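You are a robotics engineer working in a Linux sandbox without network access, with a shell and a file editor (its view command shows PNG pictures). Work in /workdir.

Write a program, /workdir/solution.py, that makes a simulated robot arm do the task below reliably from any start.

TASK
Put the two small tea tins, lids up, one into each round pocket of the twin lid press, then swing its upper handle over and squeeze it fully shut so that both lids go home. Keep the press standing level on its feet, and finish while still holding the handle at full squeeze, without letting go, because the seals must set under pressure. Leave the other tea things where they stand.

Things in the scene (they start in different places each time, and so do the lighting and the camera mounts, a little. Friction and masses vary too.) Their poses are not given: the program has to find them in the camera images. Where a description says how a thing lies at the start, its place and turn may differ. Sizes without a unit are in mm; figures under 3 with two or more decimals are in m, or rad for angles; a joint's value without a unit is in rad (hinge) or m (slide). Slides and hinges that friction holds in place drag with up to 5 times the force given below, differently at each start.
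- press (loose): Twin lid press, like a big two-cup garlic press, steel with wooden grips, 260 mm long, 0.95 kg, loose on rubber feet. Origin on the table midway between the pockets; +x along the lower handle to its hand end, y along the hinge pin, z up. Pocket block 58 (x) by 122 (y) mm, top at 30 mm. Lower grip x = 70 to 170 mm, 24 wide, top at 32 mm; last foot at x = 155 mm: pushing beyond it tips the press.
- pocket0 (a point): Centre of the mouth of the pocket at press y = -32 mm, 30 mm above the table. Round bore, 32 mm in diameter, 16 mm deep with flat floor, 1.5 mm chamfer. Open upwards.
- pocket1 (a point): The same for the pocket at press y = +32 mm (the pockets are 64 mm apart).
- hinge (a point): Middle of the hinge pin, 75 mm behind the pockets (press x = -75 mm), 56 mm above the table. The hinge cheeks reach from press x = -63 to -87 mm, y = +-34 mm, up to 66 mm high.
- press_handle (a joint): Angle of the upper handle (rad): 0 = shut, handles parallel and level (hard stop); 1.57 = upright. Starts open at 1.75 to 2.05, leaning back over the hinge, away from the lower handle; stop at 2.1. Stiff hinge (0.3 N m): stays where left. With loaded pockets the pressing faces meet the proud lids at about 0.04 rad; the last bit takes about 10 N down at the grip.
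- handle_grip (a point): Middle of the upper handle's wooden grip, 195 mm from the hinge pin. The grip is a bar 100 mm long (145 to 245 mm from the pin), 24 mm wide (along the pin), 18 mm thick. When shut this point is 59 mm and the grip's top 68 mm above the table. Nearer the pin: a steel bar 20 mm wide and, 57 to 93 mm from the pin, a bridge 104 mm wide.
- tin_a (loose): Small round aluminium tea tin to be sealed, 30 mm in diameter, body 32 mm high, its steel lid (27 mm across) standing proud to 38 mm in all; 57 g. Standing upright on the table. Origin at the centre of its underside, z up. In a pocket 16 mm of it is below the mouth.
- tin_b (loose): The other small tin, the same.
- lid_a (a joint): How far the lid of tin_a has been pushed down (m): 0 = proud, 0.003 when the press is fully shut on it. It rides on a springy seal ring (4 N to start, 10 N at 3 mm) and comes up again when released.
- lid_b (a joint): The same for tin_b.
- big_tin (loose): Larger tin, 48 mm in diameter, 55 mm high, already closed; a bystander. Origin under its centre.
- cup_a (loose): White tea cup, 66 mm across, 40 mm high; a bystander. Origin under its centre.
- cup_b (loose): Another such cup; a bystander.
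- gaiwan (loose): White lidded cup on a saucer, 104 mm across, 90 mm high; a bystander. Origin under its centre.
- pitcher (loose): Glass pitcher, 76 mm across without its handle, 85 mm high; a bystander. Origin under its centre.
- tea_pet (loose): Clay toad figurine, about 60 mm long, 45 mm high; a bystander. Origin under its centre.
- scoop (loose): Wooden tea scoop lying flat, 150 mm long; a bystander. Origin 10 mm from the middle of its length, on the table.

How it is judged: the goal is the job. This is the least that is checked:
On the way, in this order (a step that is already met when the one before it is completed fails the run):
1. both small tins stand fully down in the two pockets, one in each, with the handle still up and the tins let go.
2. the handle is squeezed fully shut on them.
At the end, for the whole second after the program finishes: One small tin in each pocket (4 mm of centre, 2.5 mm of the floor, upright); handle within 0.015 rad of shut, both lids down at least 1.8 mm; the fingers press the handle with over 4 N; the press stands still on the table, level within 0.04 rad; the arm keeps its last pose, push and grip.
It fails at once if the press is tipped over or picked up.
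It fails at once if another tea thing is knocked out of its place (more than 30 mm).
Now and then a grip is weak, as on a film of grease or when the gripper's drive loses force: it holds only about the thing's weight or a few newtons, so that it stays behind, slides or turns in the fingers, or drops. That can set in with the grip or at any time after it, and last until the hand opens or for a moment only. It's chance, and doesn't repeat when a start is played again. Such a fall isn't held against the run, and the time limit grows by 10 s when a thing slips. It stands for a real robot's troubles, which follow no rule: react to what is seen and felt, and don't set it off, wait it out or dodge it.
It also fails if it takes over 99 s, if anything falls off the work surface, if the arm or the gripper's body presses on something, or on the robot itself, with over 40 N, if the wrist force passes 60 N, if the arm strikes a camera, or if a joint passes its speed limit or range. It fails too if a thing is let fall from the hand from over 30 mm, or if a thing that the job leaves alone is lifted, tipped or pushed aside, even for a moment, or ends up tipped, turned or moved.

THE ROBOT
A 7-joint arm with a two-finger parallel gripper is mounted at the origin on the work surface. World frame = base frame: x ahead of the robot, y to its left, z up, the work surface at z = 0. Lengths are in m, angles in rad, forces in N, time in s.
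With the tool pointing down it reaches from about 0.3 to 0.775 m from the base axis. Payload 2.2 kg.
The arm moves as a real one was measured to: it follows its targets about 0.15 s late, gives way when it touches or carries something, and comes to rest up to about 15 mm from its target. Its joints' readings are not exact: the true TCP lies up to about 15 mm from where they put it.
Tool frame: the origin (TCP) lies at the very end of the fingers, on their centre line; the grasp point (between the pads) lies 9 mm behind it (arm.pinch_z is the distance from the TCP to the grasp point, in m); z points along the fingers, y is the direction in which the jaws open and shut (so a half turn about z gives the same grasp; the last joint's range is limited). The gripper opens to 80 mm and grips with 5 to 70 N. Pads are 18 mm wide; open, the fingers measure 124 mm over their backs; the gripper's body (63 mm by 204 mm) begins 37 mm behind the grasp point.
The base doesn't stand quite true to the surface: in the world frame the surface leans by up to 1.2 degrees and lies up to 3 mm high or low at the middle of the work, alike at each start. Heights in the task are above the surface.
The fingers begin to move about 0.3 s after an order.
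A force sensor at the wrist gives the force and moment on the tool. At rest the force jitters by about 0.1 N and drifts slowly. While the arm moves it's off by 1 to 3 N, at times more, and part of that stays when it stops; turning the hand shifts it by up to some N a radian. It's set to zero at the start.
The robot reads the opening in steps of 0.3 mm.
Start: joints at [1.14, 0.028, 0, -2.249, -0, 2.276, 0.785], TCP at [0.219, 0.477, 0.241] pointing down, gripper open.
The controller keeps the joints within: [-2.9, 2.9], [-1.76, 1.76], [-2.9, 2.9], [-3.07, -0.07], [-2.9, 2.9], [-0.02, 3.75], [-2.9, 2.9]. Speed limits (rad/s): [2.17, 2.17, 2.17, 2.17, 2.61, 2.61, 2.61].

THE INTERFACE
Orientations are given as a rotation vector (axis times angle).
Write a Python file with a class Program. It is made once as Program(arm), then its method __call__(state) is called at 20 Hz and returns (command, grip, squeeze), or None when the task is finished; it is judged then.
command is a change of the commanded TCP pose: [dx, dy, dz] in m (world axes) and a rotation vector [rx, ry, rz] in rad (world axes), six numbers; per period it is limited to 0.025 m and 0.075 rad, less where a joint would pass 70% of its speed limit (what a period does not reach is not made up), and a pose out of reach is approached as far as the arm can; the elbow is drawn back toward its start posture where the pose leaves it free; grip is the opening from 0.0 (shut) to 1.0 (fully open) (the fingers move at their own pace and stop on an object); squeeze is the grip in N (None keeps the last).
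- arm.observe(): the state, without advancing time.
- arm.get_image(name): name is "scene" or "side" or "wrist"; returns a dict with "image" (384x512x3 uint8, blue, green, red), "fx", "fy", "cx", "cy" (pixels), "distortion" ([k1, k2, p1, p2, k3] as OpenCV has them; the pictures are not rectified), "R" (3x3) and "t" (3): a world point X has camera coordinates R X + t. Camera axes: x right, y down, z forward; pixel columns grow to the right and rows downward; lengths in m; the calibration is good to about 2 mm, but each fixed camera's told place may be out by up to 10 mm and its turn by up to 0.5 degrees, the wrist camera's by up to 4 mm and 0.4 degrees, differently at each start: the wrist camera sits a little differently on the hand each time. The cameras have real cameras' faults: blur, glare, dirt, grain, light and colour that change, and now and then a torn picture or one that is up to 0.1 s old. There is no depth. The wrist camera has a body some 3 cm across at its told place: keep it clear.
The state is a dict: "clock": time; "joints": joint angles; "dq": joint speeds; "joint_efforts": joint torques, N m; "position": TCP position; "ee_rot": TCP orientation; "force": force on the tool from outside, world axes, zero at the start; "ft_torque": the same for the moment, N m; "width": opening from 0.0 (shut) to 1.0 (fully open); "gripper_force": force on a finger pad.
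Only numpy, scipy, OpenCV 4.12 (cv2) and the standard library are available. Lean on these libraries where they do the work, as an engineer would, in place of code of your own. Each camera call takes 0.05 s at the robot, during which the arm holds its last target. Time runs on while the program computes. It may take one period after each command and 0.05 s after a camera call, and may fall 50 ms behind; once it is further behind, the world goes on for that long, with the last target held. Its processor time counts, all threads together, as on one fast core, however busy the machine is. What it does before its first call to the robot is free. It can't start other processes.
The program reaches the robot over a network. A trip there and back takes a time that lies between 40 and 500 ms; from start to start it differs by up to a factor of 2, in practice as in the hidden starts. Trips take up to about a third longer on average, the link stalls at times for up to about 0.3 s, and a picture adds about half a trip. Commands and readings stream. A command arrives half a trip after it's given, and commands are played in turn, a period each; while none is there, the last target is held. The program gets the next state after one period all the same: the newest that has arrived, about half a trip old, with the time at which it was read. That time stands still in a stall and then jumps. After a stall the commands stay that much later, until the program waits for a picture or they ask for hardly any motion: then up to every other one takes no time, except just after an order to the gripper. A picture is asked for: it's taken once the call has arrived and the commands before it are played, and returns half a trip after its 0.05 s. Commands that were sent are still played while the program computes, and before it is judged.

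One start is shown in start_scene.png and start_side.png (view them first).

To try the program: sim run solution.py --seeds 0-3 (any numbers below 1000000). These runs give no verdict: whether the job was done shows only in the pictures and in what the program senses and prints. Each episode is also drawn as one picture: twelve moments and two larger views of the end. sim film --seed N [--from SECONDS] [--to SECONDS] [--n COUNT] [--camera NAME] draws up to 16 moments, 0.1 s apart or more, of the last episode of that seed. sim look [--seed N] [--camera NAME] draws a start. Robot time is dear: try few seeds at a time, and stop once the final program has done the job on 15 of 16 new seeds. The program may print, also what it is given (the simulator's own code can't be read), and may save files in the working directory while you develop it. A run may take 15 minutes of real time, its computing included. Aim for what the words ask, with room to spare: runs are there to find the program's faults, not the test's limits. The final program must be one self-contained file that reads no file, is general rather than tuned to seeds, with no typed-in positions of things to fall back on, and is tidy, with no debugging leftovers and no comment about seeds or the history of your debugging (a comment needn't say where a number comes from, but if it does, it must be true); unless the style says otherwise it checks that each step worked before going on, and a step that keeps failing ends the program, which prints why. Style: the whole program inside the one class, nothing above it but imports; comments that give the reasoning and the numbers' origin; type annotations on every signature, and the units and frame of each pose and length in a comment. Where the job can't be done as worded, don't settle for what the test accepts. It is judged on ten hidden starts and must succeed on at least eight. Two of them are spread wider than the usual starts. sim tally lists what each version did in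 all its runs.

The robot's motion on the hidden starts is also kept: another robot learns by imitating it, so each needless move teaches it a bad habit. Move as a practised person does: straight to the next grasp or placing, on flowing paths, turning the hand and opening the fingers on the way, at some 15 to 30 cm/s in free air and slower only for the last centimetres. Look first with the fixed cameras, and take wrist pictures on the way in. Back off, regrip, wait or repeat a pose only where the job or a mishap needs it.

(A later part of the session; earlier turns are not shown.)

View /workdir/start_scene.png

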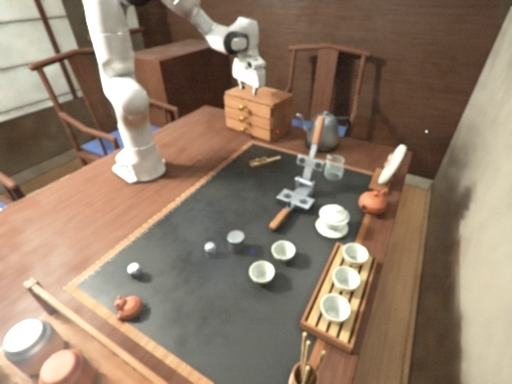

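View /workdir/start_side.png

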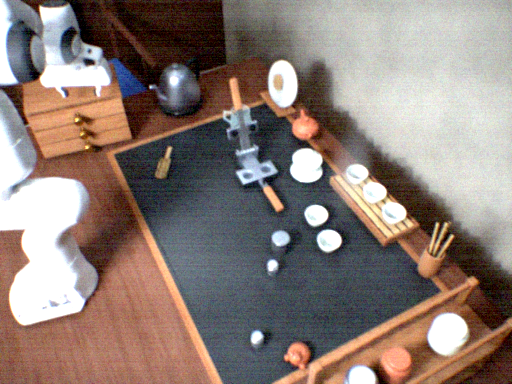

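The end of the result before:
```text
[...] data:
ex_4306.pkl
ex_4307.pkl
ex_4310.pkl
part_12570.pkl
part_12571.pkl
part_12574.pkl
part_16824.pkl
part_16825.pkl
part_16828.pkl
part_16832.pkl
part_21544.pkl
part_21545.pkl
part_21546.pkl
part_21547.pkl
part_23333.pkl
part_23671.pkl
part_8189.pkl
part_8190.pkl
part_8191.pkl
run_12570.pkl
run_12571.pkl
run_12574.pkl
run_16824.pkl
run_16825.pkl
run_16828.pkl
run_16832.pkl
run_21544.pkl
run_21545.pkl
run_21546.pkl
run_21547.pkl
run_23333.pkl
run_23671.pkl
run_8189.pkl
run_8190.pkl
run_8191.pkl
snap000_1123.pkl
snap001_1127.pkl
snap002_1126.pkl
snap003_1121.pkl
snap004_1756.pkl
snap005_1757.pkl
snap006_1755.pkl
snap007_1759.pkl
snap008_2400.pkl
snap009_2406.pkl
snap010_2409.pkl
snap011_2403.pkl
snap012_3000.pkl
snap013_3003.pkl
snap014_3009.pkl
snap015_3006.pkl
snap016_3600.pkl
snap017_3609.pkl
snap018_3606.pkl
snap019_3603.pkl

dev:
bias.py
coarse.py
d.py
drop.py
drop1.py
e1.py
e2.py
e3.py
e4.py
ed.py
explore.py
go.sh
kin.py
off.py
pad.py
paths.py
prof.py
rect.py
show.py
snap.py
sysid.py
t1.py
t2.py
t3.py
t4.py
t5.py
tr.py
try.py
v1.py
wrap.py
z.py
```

```bash
cd /workdir; sed -n 266,540p solution.py
```

```bash
cd /workdir; sed -n 540,800p solution.py
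```

```text

        It leans back less, or forward, to keep the wrist (0.2 m up the tool) within 0.72 m of the base's axis.
        """
        point = self._on_handle(angle, self.HOLD_RADIUS)
        leans = np.arange(min(self.UPRIGHT - angle, 0.0), 0.5, 0.02)
        wrists = point + 0.26 * np.sin(leans)[:, None] * self._heading(self.press[3])
        lean = leans[np.maximum(np.hypot(wrists[:, 0], wrists[:, 1]), 0.72).argmin()]
        return np.r_[point - 0.062 * self._attitude(self._facing(), lean).apply(self.UP), self._facing(), lean]

    def _take_handle(self, angle: float) -> Steps:
        """From the pose over the handle, looks and grips it; returns whether it is between the fingers."""
        yield from self._settle(0.008)
        point, match, _ = self._look(lambda view: self._locate_handle(view, angle), 0.22, calibrate=True)
        if match < 0.1:
            raise self.Failure("the wrist camera does not show the handle")
        yield from self._grasp(np.r_[point, self.pose[3:]], -self._attitude(*self.pose[3:]).apply(self.UP), 60.0)
        return self._holds_handle()

    def _swing(self) -> Steps:
        """Swings the gripped handle down to the lids; returns whether the grip held.

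        The hinge may need 1.5 N m, enough to lift the 1 kg press by its hinge end and drag it. So the hand
        pushes 8 N along the handle to hold the press down, and until the handle is upright it turns a little
        faster than the handle, so that the pads' friction (about 0.5 N m) helps. From there on the handle
        pivots between the pads. Along the handle and along the pin the hand gives way to the force it feels.
        """
        held_at = self._handle_polar(self._grasp_point())[1]
        point, yaw, lean = self.pose[:3], self.pose[3], self.pose[4]
        angle, radius = self._handle_polar(point)
        forward, across = self._heading(self.press[3]), self._heading(self.press[3] + np.pi / 2)
        aside, rate = (point - self.press[:3]) @ across, 0.0
        preload = 0.006 * max(np.sin(angle), 0.0)  # the arm yields about 1 mm per N
        crest = min(self.UPRIGHT, angle - 0.01)
        leans = ([min(0.2, crest - 0.3), crest - 0.2, crest, angle], [0.0, *[lean + 1.1 * (angle - crest)] * 2, lean])
        for _ in range(int(10.0 / self.PERIOD)):
            now, reach = self._handle_polar(self._grasp_point())
            force = self._force() - self.rest
            if not self._holds_handle() or reach < held_at - 0.009 or np.linalg.norm(force) > 28.0:
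                return False
            if angle < 0.0:
                return True
            push = force @ (np.cos(now) * forward + np.sin(now) * self.UP)
            radius += 0.0015 * self.PERIOD * (push - 8.0 * min(1.0, 1.2 * np.sin(now))) - min(preload, 0.0015)
            preload = max(preload - 0.0015, 0.0)
            aside += 0.0015 * self.PERIOD * (force @ across)
            top = 0.7 if now < self.UPRIGHT else np.clip(0.1 * push, 0.1, 0.5)  # rad/s; slow until the push is on
            rate = min(rate + 0.9 * self.PERIOD, top, 0.17 + 2.0 * angle)
            angle -= rate * self.PERIOD
            point = self._on_handle(angle, radius) + aside * across
            yield self._aim(np.r_[point, yaw, np.interp(angle, *leans)], servo=False)
        return False

    def _bear_down(self) -> Steps:
        """Pushes the handle onto its stop; returns whether it is held there.

        The lids need 10 N, the hinge up to 7 N and the pads' friction about 3 N; the push is 27 N.
        """
        self.squeeze = 70.0
        pose, steady = self.pose.copy(), 0
        for _ in range(int(6.0 / self.PERIOD)):
            force = self._force() - self.rest
            angle = self._handle_polar(self._grasp_point())[0]  # at the stop this reads -0.07 to 0
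            if not self._holds_handle() or angle < -0.11:  # the fingers are sliding down past the handle
                return False
            steady = steady + 1 if force[2] > 23.0 else 0
            if steady >= 8:
                if angle > 0.025:
                    raise self.Failure("something under the handle keeps it from shutting")
                return True
            pose[2] -= self.PERIOD * np.clip(0.0022 * (27.0 - force[2]), -0.02, 0.035)
            pose[:2] += self.PERIOD * 0.001 * force[:2]
            yield self._aim(pose, servo=False)
        return False

    # ------------------------------------------------------------------ after a mishap

    def _let_go_handle(self) -> Steps:
        """Takes off the push and opens the hand; returns about where the handle was left."""
        left = self._grasp_point()
        self.opening = self.READY
        yield from self._glide([np.r_[left, self.pose[3:]]], servo=False)
        yield from self._open(self.READY)
        seen, match = self._find_press(self._picture("side"))
        if match > 1.4 and 0.006 < np.linalg.norm((seen - self.press_seen)[:2]) < 0.15:  # it was dragged along
            self.press, self.press_seen = self.press + seen - self.press_seen, seen
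        return float(np.clip(self._handle_polar(left)[0] + 0.1, 0.04, 2.1))  # a pad's width behind the fingers

    def _is_loaded(self, side: float) -> Steps:
        """Whether the tin, last held near its pocket, stands in there after all: a second look, from higher up."""
        if np.linalg.norm((self.pose[:3] - self._pocket(side))[:2]) > 0.04:
            return False
        yield from self._glide([self.pose + [0, 0, 0.02, 0, 0], self._over_pocket(side)], opening=self.READY)
        yield from self._settle(0.008)
        self._update_press()
        return self._look(lambda view: self._locate_seated_tin(view, side), 0.25)[1] > 0.2

    def _search(self, home: np.ndarray) -> Steps:
        """Lifts the hand out of the way; returns the likely places of the tin that stood at `home`, best first.

        They are the small bright spots that are new since the start in the fixed views, and `home` itself.
        """
        yield from self._glide([np.r_[self.pose[:2], 0.21, self.pose[3:]]], opening=self.READY)
        yield from self._settle(0.01)
        views, spots = [self._picture("side"), self._picture("scene")], []
        joints = self._joint_frames()[0]
        limbs = np.linspace(joints[1:], np.r_[joints[2:], [self._grasp_point()]], 6).reshape(-1, 3)
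        for view, start in zip(views, self.fixed):
            view["t"], view["new"] = start["t"], view["light"] - start["light"]
            for limb, pixel in zip(limbs, self._project(view, limbs)):  # blank the arm, 0.1 m round its line
                radius = int(0.1 * view["fx"] / np.linalg.norm(limb - view["eye"]))
                cv2.circle(view["new"], pixel.round().astype(int).tolist(), radius, 0.0, -1)
            plan = self._plan(view, "new", 0.025, self.AREA, 2.5)
            spots.append(np.maximum(plan - np.maximum(self._ring(plan, 0.035)[-4], np.median(plan)), 0.0))
        found, values = self._peaks(self._both_views(*spots), self.AREA, 2, 15)
        places = [np.r_[place, 0.0] for place in found[values > 0.03]]
        area = (home[0] - 0.05, home[0] + 0.05, home[1] - 0.05, home[1] + 0.05)
        now, then = (self._lid_map(view, self.TIN_HEIGHT, area, 0.023)[12:-12, 12:-12].max() for view in (views[0], self.fixed[0]))
        if now > 0.4 * then:
            places.insert(0, home)
        # Behind the pockets the open handle is in the hand's way.
        places = [place for place in places if self._in_press(place)[0] > -0.02 or abs(self._in_press(place)[1]) > 0.2]
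        if not places:
            raise self.Failure("a lost tin shows nowhere within the hand's reach")
        return places

    def _stand_up(self, lying: np.ndarray, home: np.ndarray) -> Steps:
        """Stands the tin that lies at `lying` ([x, y, z] of its middle, heading of its lid) up at `home`.

        The hand takes it leaning toward the lid, and turns 75 degrees about the jaws' axis: more would bring
        the camera or the wrist down to the table, and the tin rocks upright from up to 40 degrees.
        """
        middle = np.pi / 4 + np.arctan2(lying[1], lying[0])  # the yaw with the last joint at zero
        yaw = middle + np.clip((lying[3] - middle + np.pi) % (2 * np.pi) - np.pi, -2.65, 2.65)
        grasp = np.r_[lying[:3] + 0.006 * self._heading(lying[3]) + 0.002 * self.UP, yaw, -0.4]
        yield from self._travel(grasp + [0, 0, 0.06, 0, 0], opening=0.048)
        yield from self._settle(0.005)
        yield from self._grasp(grasp, self.UP, 45.0)
        if not self._holds_tin():
            raise self.Failure("a fallen tin cannot be grasped where it lies")
        yaw = self._clear_yaw(home, np.pi, 0.9)
        pose = np.r_[home + self.shift + 0.05 * self.UP, yaw, 0.9]
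        yield from self._travel(pose, stop=lambda: not self._holds_tin())
        yield from self._settle(0.005)
        rest = self._force()
        while self._holds_tin() and self._force()[2] < rest[2] + 2.5 and pose[2] > self.shift[2] + 0.008:
            pose[2] -= 0.025 * self.PERIOD
            yield self._aim(pose, servo=False)
        yield self._aim(np.r_[pose[:2], self._grasp_point()[2], pose[3:]], servo=False)
        yield from self._open(self.READY)

    # ------------------------------------------------------------------ geometry

    @staticmethod
    def _heading(yaw: float) -> np.ndarray:
        return np.array([np.cos(yaw), np.sin(yaw), 0.0])

    @staticmethod
    def _attitude(yaw: float, lean: float) -> Rotation:
        return Rotation.from_euler("ZXY", [yaw, np.pi, lean])

    @staticmethod
    def _circle(count: int) -> np.ndarray:
        """`count` points round the level unit circle."""
        turns = np.arange(count) * 2 * np.pi / count
        return np.c_[np.cos(turns), np.sin(turns), 0 * turns]

    @staticmethod
    def _lattice(*axes: Sequence[float]) -> np.ndarray:
        return np.stack(np.meshgrid(*axes, indexing="ij"), -1).reshape(-1, len(axes))

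    @staticmethod
    def _placed(poses: np.ndarray, points: np.ndarray) -> np.ndarray:
        """`points` (n, 3) of a thing's own frame at each of its `poses` (m, [x, y, z, yaw]): (m, n, 3)."""
        cos, sin = np.cos(poses[:, 3:]), np.sin(poses[:, 3:])
        x, y, z = points.T
        return poses[:, None, :3] + np.stack([cos * x - sin * y, sin * x + cos * y, 0 * cos + z], -1)

    def _on_press(self, point: Sequence[float], press: Optional[np.ndarray] = None) -> np.ndarray:
        """The world position of a point of the press's frame."""
        return self._placed((self.press if press is None else press)[None], np.array([point]))[0, 0]

    def _in_press(self, points: np.ndarray) -> np.ndarray:
        """Press-frame positions of `points` (..., 3) seen by the fixed cameras."""
        return (points - self.press_seen[:3]) @ Rotation.from_euler("z", self.press_seen[3]).as_matrix()

    def _pocket(self, side: float, press: Optional[np.ndarray] = None) -> np.ndarray:
        """The middle of a pocket's floor."""
        return self._on_press([0.0, side * self.POCKET_Y, self.BLOCK_TOP - self.POCKET_DEPTH], press)

    def _facing(self) -> float:
        """The hand's yaw with the jaws along the pin and the camera on the hinge's side."""
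        return (self.press[3] + 1.5 * np.pi) % (2 * np.pi) - 0.5 * np.pi

    def _handle_points(self, angle: float, points: np.ndarray) -> np.ndarray:
        """Press-frame positions of `points` given as [from the pin, along the pin, off the grip's middle plane]."""
        return self.HINGE + Rotation.from_euler("y", -angle).apply(points + self.GRIP_RISE * self.UP)

    def _on_handle(self, angle: float, radius: float) -> np.ndarray:
        return self._on_press(self._handle_points(angle, np.array([radius, 0.0, 0.0])))

    def _handle_polar(self, point: np.ndarray) -> tuple[float, float]:
        """The angle at which the handle passes through `point`, and how far from the pin."""
        arm = point - self._on_press(self.HINGE)
        ahead = arm @ self._heading(self.press[3])
        radius = float(np.hypot(ahead, arm[2]))
        return float(np.arctan2(arm[2], ahead) - self.GRIP_RISE / radius), radius

    # ------------------------------------------------------------------ motion

    def _grasp_point(self) -> np.ndarray:
        return self.state["position"] - Rotation.from_rotvec(self.state["ee_rot"]).apply(self.UP) * self.arm.pinch_z

    def _force(self) -> np.ndarray:
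        return np.array(self.state["force"])

    def _gap(self) -> float:
        return self.state["width"] * self.STROKE

    def _holds_tin(self) -> bool:
        return 0.0235 < self._gap() < 0.034  # by the body (30 mm) or the lid (27 mm); the pads give 2 mm

    def _holds_handle(self) -> bool:
        return 0.0205 < self._gap() < 0.027  # the grip is 24 mm wide

    def _joint_frames(self) -> tuple[np.ndarray, np.ndarray]:
        """The joints' places and axes. The links are the Panda's (a, d, alpha after Craig), which match the readings."""
        links = zip((0, 0, 0, 0.0825, -0.0825, 0, 0.088), (0.333, 0, 0.316, 0, 0.384, 0, 0), (0, -1, 1, 1, -1, 1, 1))
        place, turn, places, axes = np.zeros(3), Rotation.identity(), [], []
        for (a, d, quarters), joint in zip(links, self.state["joints"]):
            place = place + turn.apply([a, 0.0, 0.0])
            turn = turn * Rotation.from_euler("XZ", [quarters * np.pi / 2, joint])
            axes.append(turn.apply(self.UP))
            place = place + d * axes[-1]
            places.append(place)
        return np.array(places), np.array(axes)

    def _top_speed(self, tangent: np.ndarray) -> float:
        """The rate along `tangent` (a change of hand pose) that takes some joint to 50% of its speed limit.

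        The controller drops what it cannot do at 70%, and the arm would be left off its path.
        """
        places, axes = self._joint_frames()
        jacobian = np.c_[np.cross(axes, self._grasp_point() - places), axes].T
        twist = np.r_[tangent[:3], tangent[3] * self.UP + tangent[4] * self._heading(self.pose[3] - np.pi / 2)]
        rates = np.linalg.lstsq(jacobian, twist, rcond=None)[0]
        return 0.5 / max(np.abs(rates / ([2.17] * 4 + [2.61] * 3)).max(), 1e-6)

    def _aim(self, pose: np.ndarray, servo: bool = True) -> Command:
        """The command that heads for hand pose `pose`.

        With `servo`, the arm's standing error is integrated away. It is taken against the pose wanted
        LAG ago, and hardly along the motion or at speed, where it is mostly a matter of timing.
        """
        clock = self.state["clock"]
        stamp = max(clock, self.trail[-1][0] + self.PERIOD) if self.trail else clock
        self.trail = self.trail[-30:] + [np.r_[stamp, pose]]
        if not servo:
            self.trim[:3] += self.NUDGE * self.miss
            self.miss = np.zeros(3)
        elif stamp - clock < 2 * self.PERIOD:  # not on the stale readings of a stall
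            trail = np.array(self.trail).T
            times = clock - self.LAG + np.array([-0.1, 0.0, 0.1])
            early, due, late = np.transpose([np.interp(times, trail[0], row) for row in trail[1:]])
            velocity = (late - early) / 0.2
            wanted, turn = self._attitude(*due[3:]), Rotation.from_rotvec(self.state["ee_rot"])
            miss = due[:3] + wanted.apply(self.hang) - self._grasp_point() - turn.apply(self.hang)
            miss -= velocity[:3] * (miss @ velocity[:3]) / (velocity[:3] @ velocity[:3] + 0.005 ** 2)
            calm = 1.0 / (1.0 + (np.linalg.norm(velocity) / 0.08) ** 2)
            self.miss = calm * miss
            self.trim += self.PERIOD * np.r_[2.0 * self.miss, calm * (wanted * turn.inv()).as_rotvec()]
        self.pose = np.array(pose)
        turn = Rotation.from_rotvec(self.trim[3:]) * self._attitude(*pose[3:])
        tcp = pose[:3] + self.trim[:3] + self.NUDGE * self.miss + turn.apply(self.UP) * self.arm.pinch_z
        change = np.r_[tcp - self.sent[0], (turn * self.sent[1].inv()).as_rotvec()]
        self.sent = (tcp, turn)
```

```text
        self.sent = (tcp, turn)
        return change, self.opening / self.STROKE, self.squeeze

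    def _glide(self, corners: Sequence[np.ndarray], speed: float = 0.28, opening: Optional[float] = None,
               stop: Optional[Callable[[], bool]] = None, end_speed: float = 0.002, servo: bool = True) -> Steps:
        """Moves to the last hand pose of `corners`, rounding the others, or brakes early once `stop()`.

        `opening` is set after the first 5 cm, when the fingers are clear of what they held.
        """
        points = np.array([self.pose, *corners])
        degree = min(2, len(corners))
        knots = np.r_[[0.0] * degree, np.linspace(0, 1, len(points) - degree + 1), [1.0] * degree]
        path = BSpline(knots, points, degree)(np.linspace(0, 1, 200))
        # A radian of turning counts as 0.25 m of path.
        along = np.r_[0.0, np.cumsum(np.linalg.norm(np.diff(path, axis=0) * [1, 1, 1, 0.25, 0.25], axis=1) + 1e-9)]
        pose_at = interp1d(along, path, axis=0, fill_value="extrapolate")
        done, rate, end = 0.0, 0.0, along[-1]
        while done < end:
            if stop and stop():
                end = min(end, done + rate ** 2 / 2.0)
            limit = max(self._top_speed((pose_at(done + 0.001) - pose_at(done)) / 0.001), 0.04)
            # Speeding up at 0.8 m/s^2, and slowing at half that.
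            rate = min(speed, limit, rate + 0.8 * self.PERIOD, np.sqrt(2 * 0.4 * (end - done) + end_speed ** 2))
            done = min(done + rate * self.PERIOD, end)
            if opening is not None and done > min(0.05, end / 2):
                self.opening = opening
            yield self._aim(pose_at(done), servo)

    def _travel(self, goal: np.ndarray, opening: Optional[float] = None,
                stop: Optional[Callable[[], bool]] = None) -> Steps:
        """Goes to hand pose `goal` in one arc over the tea things."""
        first, last = self.pose.copy(), goal.copy()
        first[2], last[2] = max(first[2], self.CARRY_HEIGHT), max(last[2], self.CARRY_HEIGHT)
        corners = [first, last, goal]
        if self.pose[2] > 0.22 and self._in_press(self.pose[:3])[0] < 0.1:
            # From the start the way leads over the open handle (0.3 m high), on an arc round the base: a
            # straight line passes so close to that that the shoulder flips and joint 1 runs out of range.
            hinge = self._on_press(self.HINGE)
            bearings = np.arctan2(first[1], first[0]) - 0.15, np.arctan2(hinge[1], hinge[0]) - 0.15
            corners = [np.r_[0.6 * self._heading(bearing)[:2], 0.35, first[3:] + share * (goal - first)[3:]]
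                       for bearing, share in zip(bearings, (0.1, 0.5))]
            last[:2] *= max(1.0, 0.5 / np.linalg.norm(last[:2]))
            corners += [last + [0, 0, 0.03, 0, 0], goal]
        yield from self._glide(corners, opening=opening, stop=stop)

    def _settle(self, tolerance: float) -> Steps:
        """Holds the pose until the arm has slowed enough for a sharp picture, within `tolerance` of it."""
        for count in range(int(2.5 / self.PERIOD)):
            if count >= 3 and np.linalg.norm(self.pose[:3] - self._grasp_point()) < tolerance:
                return
            yield self._aim(self.pose)
        if np.linalg.norm(self.pose[:3] - self._grasp_point()) > 0.03:
            raise self.Failure("the arm cannot reach where it has to go")

    def _open(self, opening: float) -> Steps:
        self.opening = opening
        for _ in range(int(1.5 / self.PERIOD)):
            yield self._aim(self.pose, servo=False)
            if self._gap() > opening - 0.008:
                return
        raise self.Failure("the fingers do not open")

    # ------------------------------------------------------------------ pictures

    def _picture(self, name: str, calibrate: bool = False) -> View:
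        """A camera's picture and calibration, with its grey, log-brightness and orangeness and the camera's place."""
        view = dict(self.arm.get_image(name))
        self.state = self.arm.observe()
        image = cv2.GaussianBlur(view["image"].astype(np.float32), (0, 0), 0.7)
        view["grey"] = cv2.transform(image, np.full((1, 3), 1 / 3))
        view["light"] = np.log(view["grey"] + 15.0)
        view["orange"] = (image[..., 2] - image[..., 0]) / (view["grey"] + 20.0)
        view["R"], view["t"] = np.array(view["R"]), np.array(view["t"])
        if name == "wrist":
            if self.told_mount is None:  # the first picture, taken at rest
                turn = Rotation.from_rotvec(self.state["ee_rot"]).as_matrix()
                self.told_mount = (view["R"] @ turn, view["R"] @ self.state["position"] + view["t"])
            # The tool's pose at the exposure follows from the camera's.
            view["tool_R"] = view["R"].T @ self.told_mount[0]
            view["tcp"] = view["R"].T @ (self.told_mount[1] - view["t"])
            if calibrate:
                self._fit_mount(view)
            view["t"] = view["t"] - view["R"] @ view["tool_R"] @ self.mount
        view["eye"] = -view["R"].T @ view["t"]
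        return view

    def _look(self, locate: Callable[[View], tuple[np.ndarray, float]], good: float,
              calibrate: bool = False) -> tuple[np.ndarray, float, View]:
        """The fit, its match and the wrist picture; as a picture may be torn, the best of three if under `good`."""
        looks: list[tuple[np.ndarray, float, Program.View]] = []
        while len(looks) < 3 and not (looks and looks[-1][1] > good):
            view = self._picture("wrist", calibrate)
            looks.append((*locate(view), view))
        return max(looks, key=lambda look: look[1])

    @staticmethod
    def _project(view: View, points: np.ndarray) -> np.ndarray:
        """Pixels of world `points` (..., 3); cv2.projectPoints is slow on this many, as it adds Jacobians."""
        seen = (points @ view["R"].T + view["t"]).astype(np.float32)
        x, y = seen[..., 0] / seen[..., 2], seen[..., 1] / seen[..., 2]
        k1, k2, p1, p2, k3 = (float(k) for k in view["distortion"])
        r2 = np.minimum(x * x + y * y, 1.5)
        radial = 1 + r2 * (k1 + r2 * (k2 + r2 * k3))
        return np.stack([view["fx"] * (x * radial + 2 * p1 * x * y + p2 * (r2 + 2 * x * x)) + view["cx"],
                         view["fy"] * (y * radial + 2 * p2 * x * y + p1 * (r2 + 2 * y * y)) + view["cy"]], -1)

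    @staticmethod
    def _read(image: np.ndarray, pixels: np.ndarray) -> np.ndarray:
        return cv2.remap(image, pixels.astype(np.float32), None, cv2.INTER_LINEAR, borderMode=cv2.BORDER_REPLICATE)

    def _sample(self, view: View, channel: str, points: np.ndarray) -> np.ndarray:
        return self._read(view[channel], self._project(view, points))

    def _contrast(self, view: View, channel: str, points: np.ndarray, outward: np.ndarray, width: float) -> np.ndarray:
        """The channel `width` pixels inside an outline's `points` (m, n, 3) less that outside them."""
        pixels = self._project(view, points)
        step = self._project(view, points + 0.001 * outward) - pixels
        step *= width / np.linalg.norm(step, axis=-1, keepdims=True)
        return self._read(view[channel], pixels - step) - self._read(view[channel], pixels + step)

    def _alignment(self, view: View, points: np.ndarray, tangents: np.ndarray) -> np.ndarray:
        """How well edges or thin lines, bright or dark, follow each of m curves (m, n, 3): 1 at best, 0 by chance."""
        if "edges" not in view:  # the gradient at twice its angle, with a length that saturates from 6 grey levels
            right, down = (cv2.Sobel(view["grey"], -1, *order) / 8 for order in ((1, 0), (0, 1)))
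            edges = np.dstack([right ** 2 - down ** 2, 2 * right * down]) / (np.hypot(right, down)[..., None] + 6) ** 2
            view["edges"] = cv2.GaussianBlur(edges, (0, 0), 0.8)
        pixels = self._project(view, points)
        run = self._project(view, points + 0.001 * tangents) - pixels
        twice = 2 * np.arctan2(run[..., 1], run[..., 0])
        seen = self._read(view["edges"], pixels)
        return -(seen[..., 0] * np.cos(twice) + seen[..., 1] * np.sin(twice)).mean(1)

    def _climb(self, score: Callable[[np.ndarray], np.ndarray], start: np.ndarray, basis: np.ndarray,
               steps: Sequence[float]) -> tuple[np.ndarray, float]:
        """Pattern search along the rows of `basis`; `score` rates a whole batch of guesses at once."""
        moves = self._lattice(*[(0.0, -1.0, 1.0)] * len(basis)) @ basis
        for step in steps:
            for _ in range(6):
                scores = score(start + step * moves)
                start = start + step * moves[scores.argmax()]
                if scores.argmax() == 0:
                    break
        return start, float(scores.max())

    # ------------------------------------------------------------------ coarse search

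    def _plan(self, view: View, channel: str, height: float, area: Sequence[float], blur: float) -> np.ndarray:
        """The picture laid flat on the level plane at `height` (rows along x), blurred by `blur` cells."""
        x, y = np.meshgrid(np.arange(*area[:2], self.CELL), np.arange(*area[2:], self.CELL), indexing="ij")
        return cv2.GaussianBlur(self._sample(view, channel, np.stack([x, y, 0 * x + height], -1)), (0, 0), blur)

    def _ring(self, plan: np.ndarray, radius: float) -> np.ndarray:
        """For each cell, the values of 16 cells on a circle round it, sorted."""
        return np.sort([cv2.warpAffine(plan, np.c_[np.eye(2), shift], plan.shape[::-1], borderMode=cv2.BORDER_REPLICATE)
                        for shift in radius / self.CELL * self._circle(16)[:, :2]], axis=0)

    def _peaks(self, plan: np.ndarray, area: Sequence[float], count: int, apart: int) -> tuple[np.ndarray, np.ndarray]:
        """The places (x, y) and values of the highest local maxima of a plan view."""
        cells = np.argwhere(plan == cv2.dilate(plan, np.ones((apart, apart))))
        values = plan[tuple(cells.T)]
        best = np.argsort(-values)[:count]
        return cells[best] * self.CELL + [area[0], area[2]], values[best]

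    @staticmethod
    def _both_views(side: np.ndarray, scene: np.ndarray) -> np.ndarray:
        """Joins two plans of evidence that may be 2 cm apart. The side view leads: glare can blind the other."""
        return side * np.sqrt(cv2.dilate(scene, cv2.getStructuringElement(cv2.MORPH_ELLIPSE, (15, 15))) + 0.15)

    def _press_match(self, view: View, poses: np.ndarray) -> np.ndarray:
        """Correlation with a bright block with two dark pockets, plus that with an orange lower grip (2 at best)."""
        points = self._lattice(np.arange(-28, 190, 4), np.arange(-72, 73, 4), [30])  # mm, press frame
        x, y = points[:, 0], np.abs(points[:, 1])
        off_pocket = np.hypot(x, y - 32)
        block = (np.abs(x) < 27) & (y < 59) & (off_pocket > 18)
        dark = (off_pocket < 13) | ((y > 66) & (x < 40)) | ((x > 44) & (x < 56) & (y > 20))
        grip = (x > 74) & (x < 166) & (y < 9)
        plain = ((x > 74) & (y > 22) & (y < 32)) | ((x > 180) & (y < 30)) | ((np.abs(x) < 28) & (y < 9))
        total = np.zeros(len(poses))
        for channel, high, low in (("light", block, dark), ("orange", grip, plain)):
            model = high[high | low] - high[high | low].mean()
            seen = self._sample(view, channel, self._placed(poses, points[high | low] / 1000))
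            total += seen @ model / (len(model) * model.std() * np.hypot(seen.std(axis=1), 0.03))
        return total

    def _find_press(self, view: View) -> tuple[np.ndarray, float]:
        """The press's pose and its match: every two dark spots 64 mm apart are tried as its pockets."""
        plan = self._plan(view, "light", self.BLOCK_TOP, self.AREA, 1.2)
        darkness = self._ring(plan, 0.022)[3:11].mean(0) - cv2.GaussianBlur(plan, (0, 0), 2)
        spots, _ = self._peaks(darkness, self.AREA, 80, 7)
        apart = spots[:, None] - spots[None]
        i, j = np.nonzero(np.abs(np.linalg.norm(apart, axis=2) - 2 * self.POCKET_Y) < 0.014)
        if not len(i):
            return np.zeros(4), 0.0
        poses = np.c_[(spots[i] + spots[j]) / 2, 0 * i, np.arctan2(apart[i, j, 1], apart[i, j, 0]) + np.pi / 2]
        basis = np.diag([1.0, 1.0, 0.0, 9.0])[[0, 1, 3]]
        return max((self._climb(lambda guesses: self._press_match(view, guesses), pose, basis, (0.004, 0.002, 0.001))
                    for pose in poses[np.argsort(-self._press_match(view, poses))[:3]]), key=lambda found: found[1])

    def _lid_map(self, view: View, height: float, area: Sequence[float], radius: float) -> np.ndarray:
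        """How much each cell looks like a lid: colourless, and brighter than nearly all of a circle round it."""
        plan = self._plan(view, "light", height, area, 1.2)
        tint = self._plan(view, "orange", height, area, 2.0)
        excess = cv2.GaussianBlur(plan, (0, 0), 1.5) - self._ring(plan, radius)[-3:].mean(0)
        return np.maximum(excess, 0) * np.clip(1.5 - np.abs(tint - np.median(tint)) / 0.25, 0, 1)

    def _find_tins(self) -> list[np.ndarray]:
        """Likely places of standing tins, best first. A tin scores from 0.27 up, other things up to 0.23."""
        lids = self._both_views(*(self._lid_map(view, self.TIN_HEIGHT, self.AREA, 0.023) for view in self.fixed))
        spots, values = self._peaks(lids, self.AREA, 12, 15)
        tins = np.c_[spots, 0 * values][values > 0.1]
        x, y = self._in_press(tins)[:, 0], np.abs(self._in_press(tins)[:, 1])
        return list(tins[~((x < 0.04) & (y < 0.15)) & ~((x < 0.175) & (y < 0.02))])  # glints on the press

    def _find_handle(self) -> float:
        """The open handle's angle: where both fixed views show an orange bar, with none beside it or past its end."""
        bar = self._lattice(np.linspace(0.15, 0.24, 16), (-0.005, 0.005), (0.0,))
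        beside = np.r_[bar * [1, 5, 1], self._lattice((0.125, 0.135, 0.255, 0.265), (-0.005, 0.0, 0.005), (0.0,))]
        angles = np.arange(1.74, 2.07, 0.01)
        scores = np.zeros(len(angles))
        for points, sign in ((bar, 1.0), (beside, -1.0)):
            world = np.array([self._placed(self.press_seen[None], self._handle_points(a, points))[0] for a in angles])
            scores += sign * sum(self._sample(view, "orange", world).mean(1) for view in self.fixed)
        return float(angles[scores.argmax()])

    def _tall_things(self, near: np.ndarray) -> np.ndarray:
        """Places (x, y) within 16 cm of `near` where the side view shows the outline of the pitcher or the gaiwan.

        The glass is too faint to be found by its brightness alone.
        """
        circle = self._circle(32)  # x toward the camera
        foot, flank, rim = circle[circle[:, 0] > 0.3], np.repeat(circle[[8, 24]], 6, axis=0), circle[circle[:, 0] < 0.3]
        outline = np.r_[0.033 * foot, 0.038 * flank + np.outer(np.tile(np.linspace(0.015, 0.045, 6), 2), self.UP),
                        0.034 * rim + 0.085 * self.UP]
        sight = self.fixed[0]["eye"] - near
        facing = Rotation.from_euler("z", np.arctan2(sight[1], sight[0]))
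        places = near * [1, 1, 0] + self._lattice(*[np.arange(-0.16, 0.161, 0.005)] * 2, [0.0])
        places = places[np.abs(self._in_press(places)[:, 1]) > 0.1]  # beside the press
        step = self._contrast(self.fixed[0], "light", places[:, None] + facing.apply(outline),
                              facing.apply(np.r_[foot, flank, rim]), 2.0)
        match = np.tanh(step / 0.12).mean(1)
        return places[match > max(0.62, 0.85 * match.max()), :2]

    def _things(self, view: View) -> np.ndarray:
        """For each pixel, from 0 to 1, how much brighter or more orange it is than the mat round it."""
        if "things" not in view:
            mat = np.log(cv2.medianBlur(view["grey"].astype(np.uint8), 71) + 15.0)
            tint = cv2.medianBlur((view["orange"] * 100 + 100).clip(0, 255).astype(np.uint8), 71) / 100 - 1
            excess = np.maximum(view["light"] - mat - 0.1, view["orange"] - tint - 0.15)
            view["things"] = np.clip(excess / 0.2, 0, 1).astype(np.float32)
        return view["things"]

    def _clear_yaw(self, tin: np.ndarray, leeway: float, lean: float) -> float:
        """The yaw, within `leeway` of the press's, at which the hand best clears its neighbours with a tin at `tin`.

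        A point round the hand counts as taken as far as both fixed views show something there.
        """
        # Tool frame, from the grasp point: round the opened fingers, 12 mm under the body, and under the wrist.
        fingers = self._lattice((-0.016, 0.0, 0.016), (-0.056, -0.046, -0.036, 0.036, 0.046, 0.056), (-0.005, -0.02))
        body = self._lattice((-0.03, -0.015, 0.0, 0.015), np.arange(-0.115, 0.116, 0.01), (-0.025,))
        shank = self._lattice((-0.06,), np.arange(-0.1, 0.101, 0.02), np.arange(-0.2, -0.05, 0.02))
        local = self._attitude(0.0, lean).apply(np.r_[fingers, body, shank])
```

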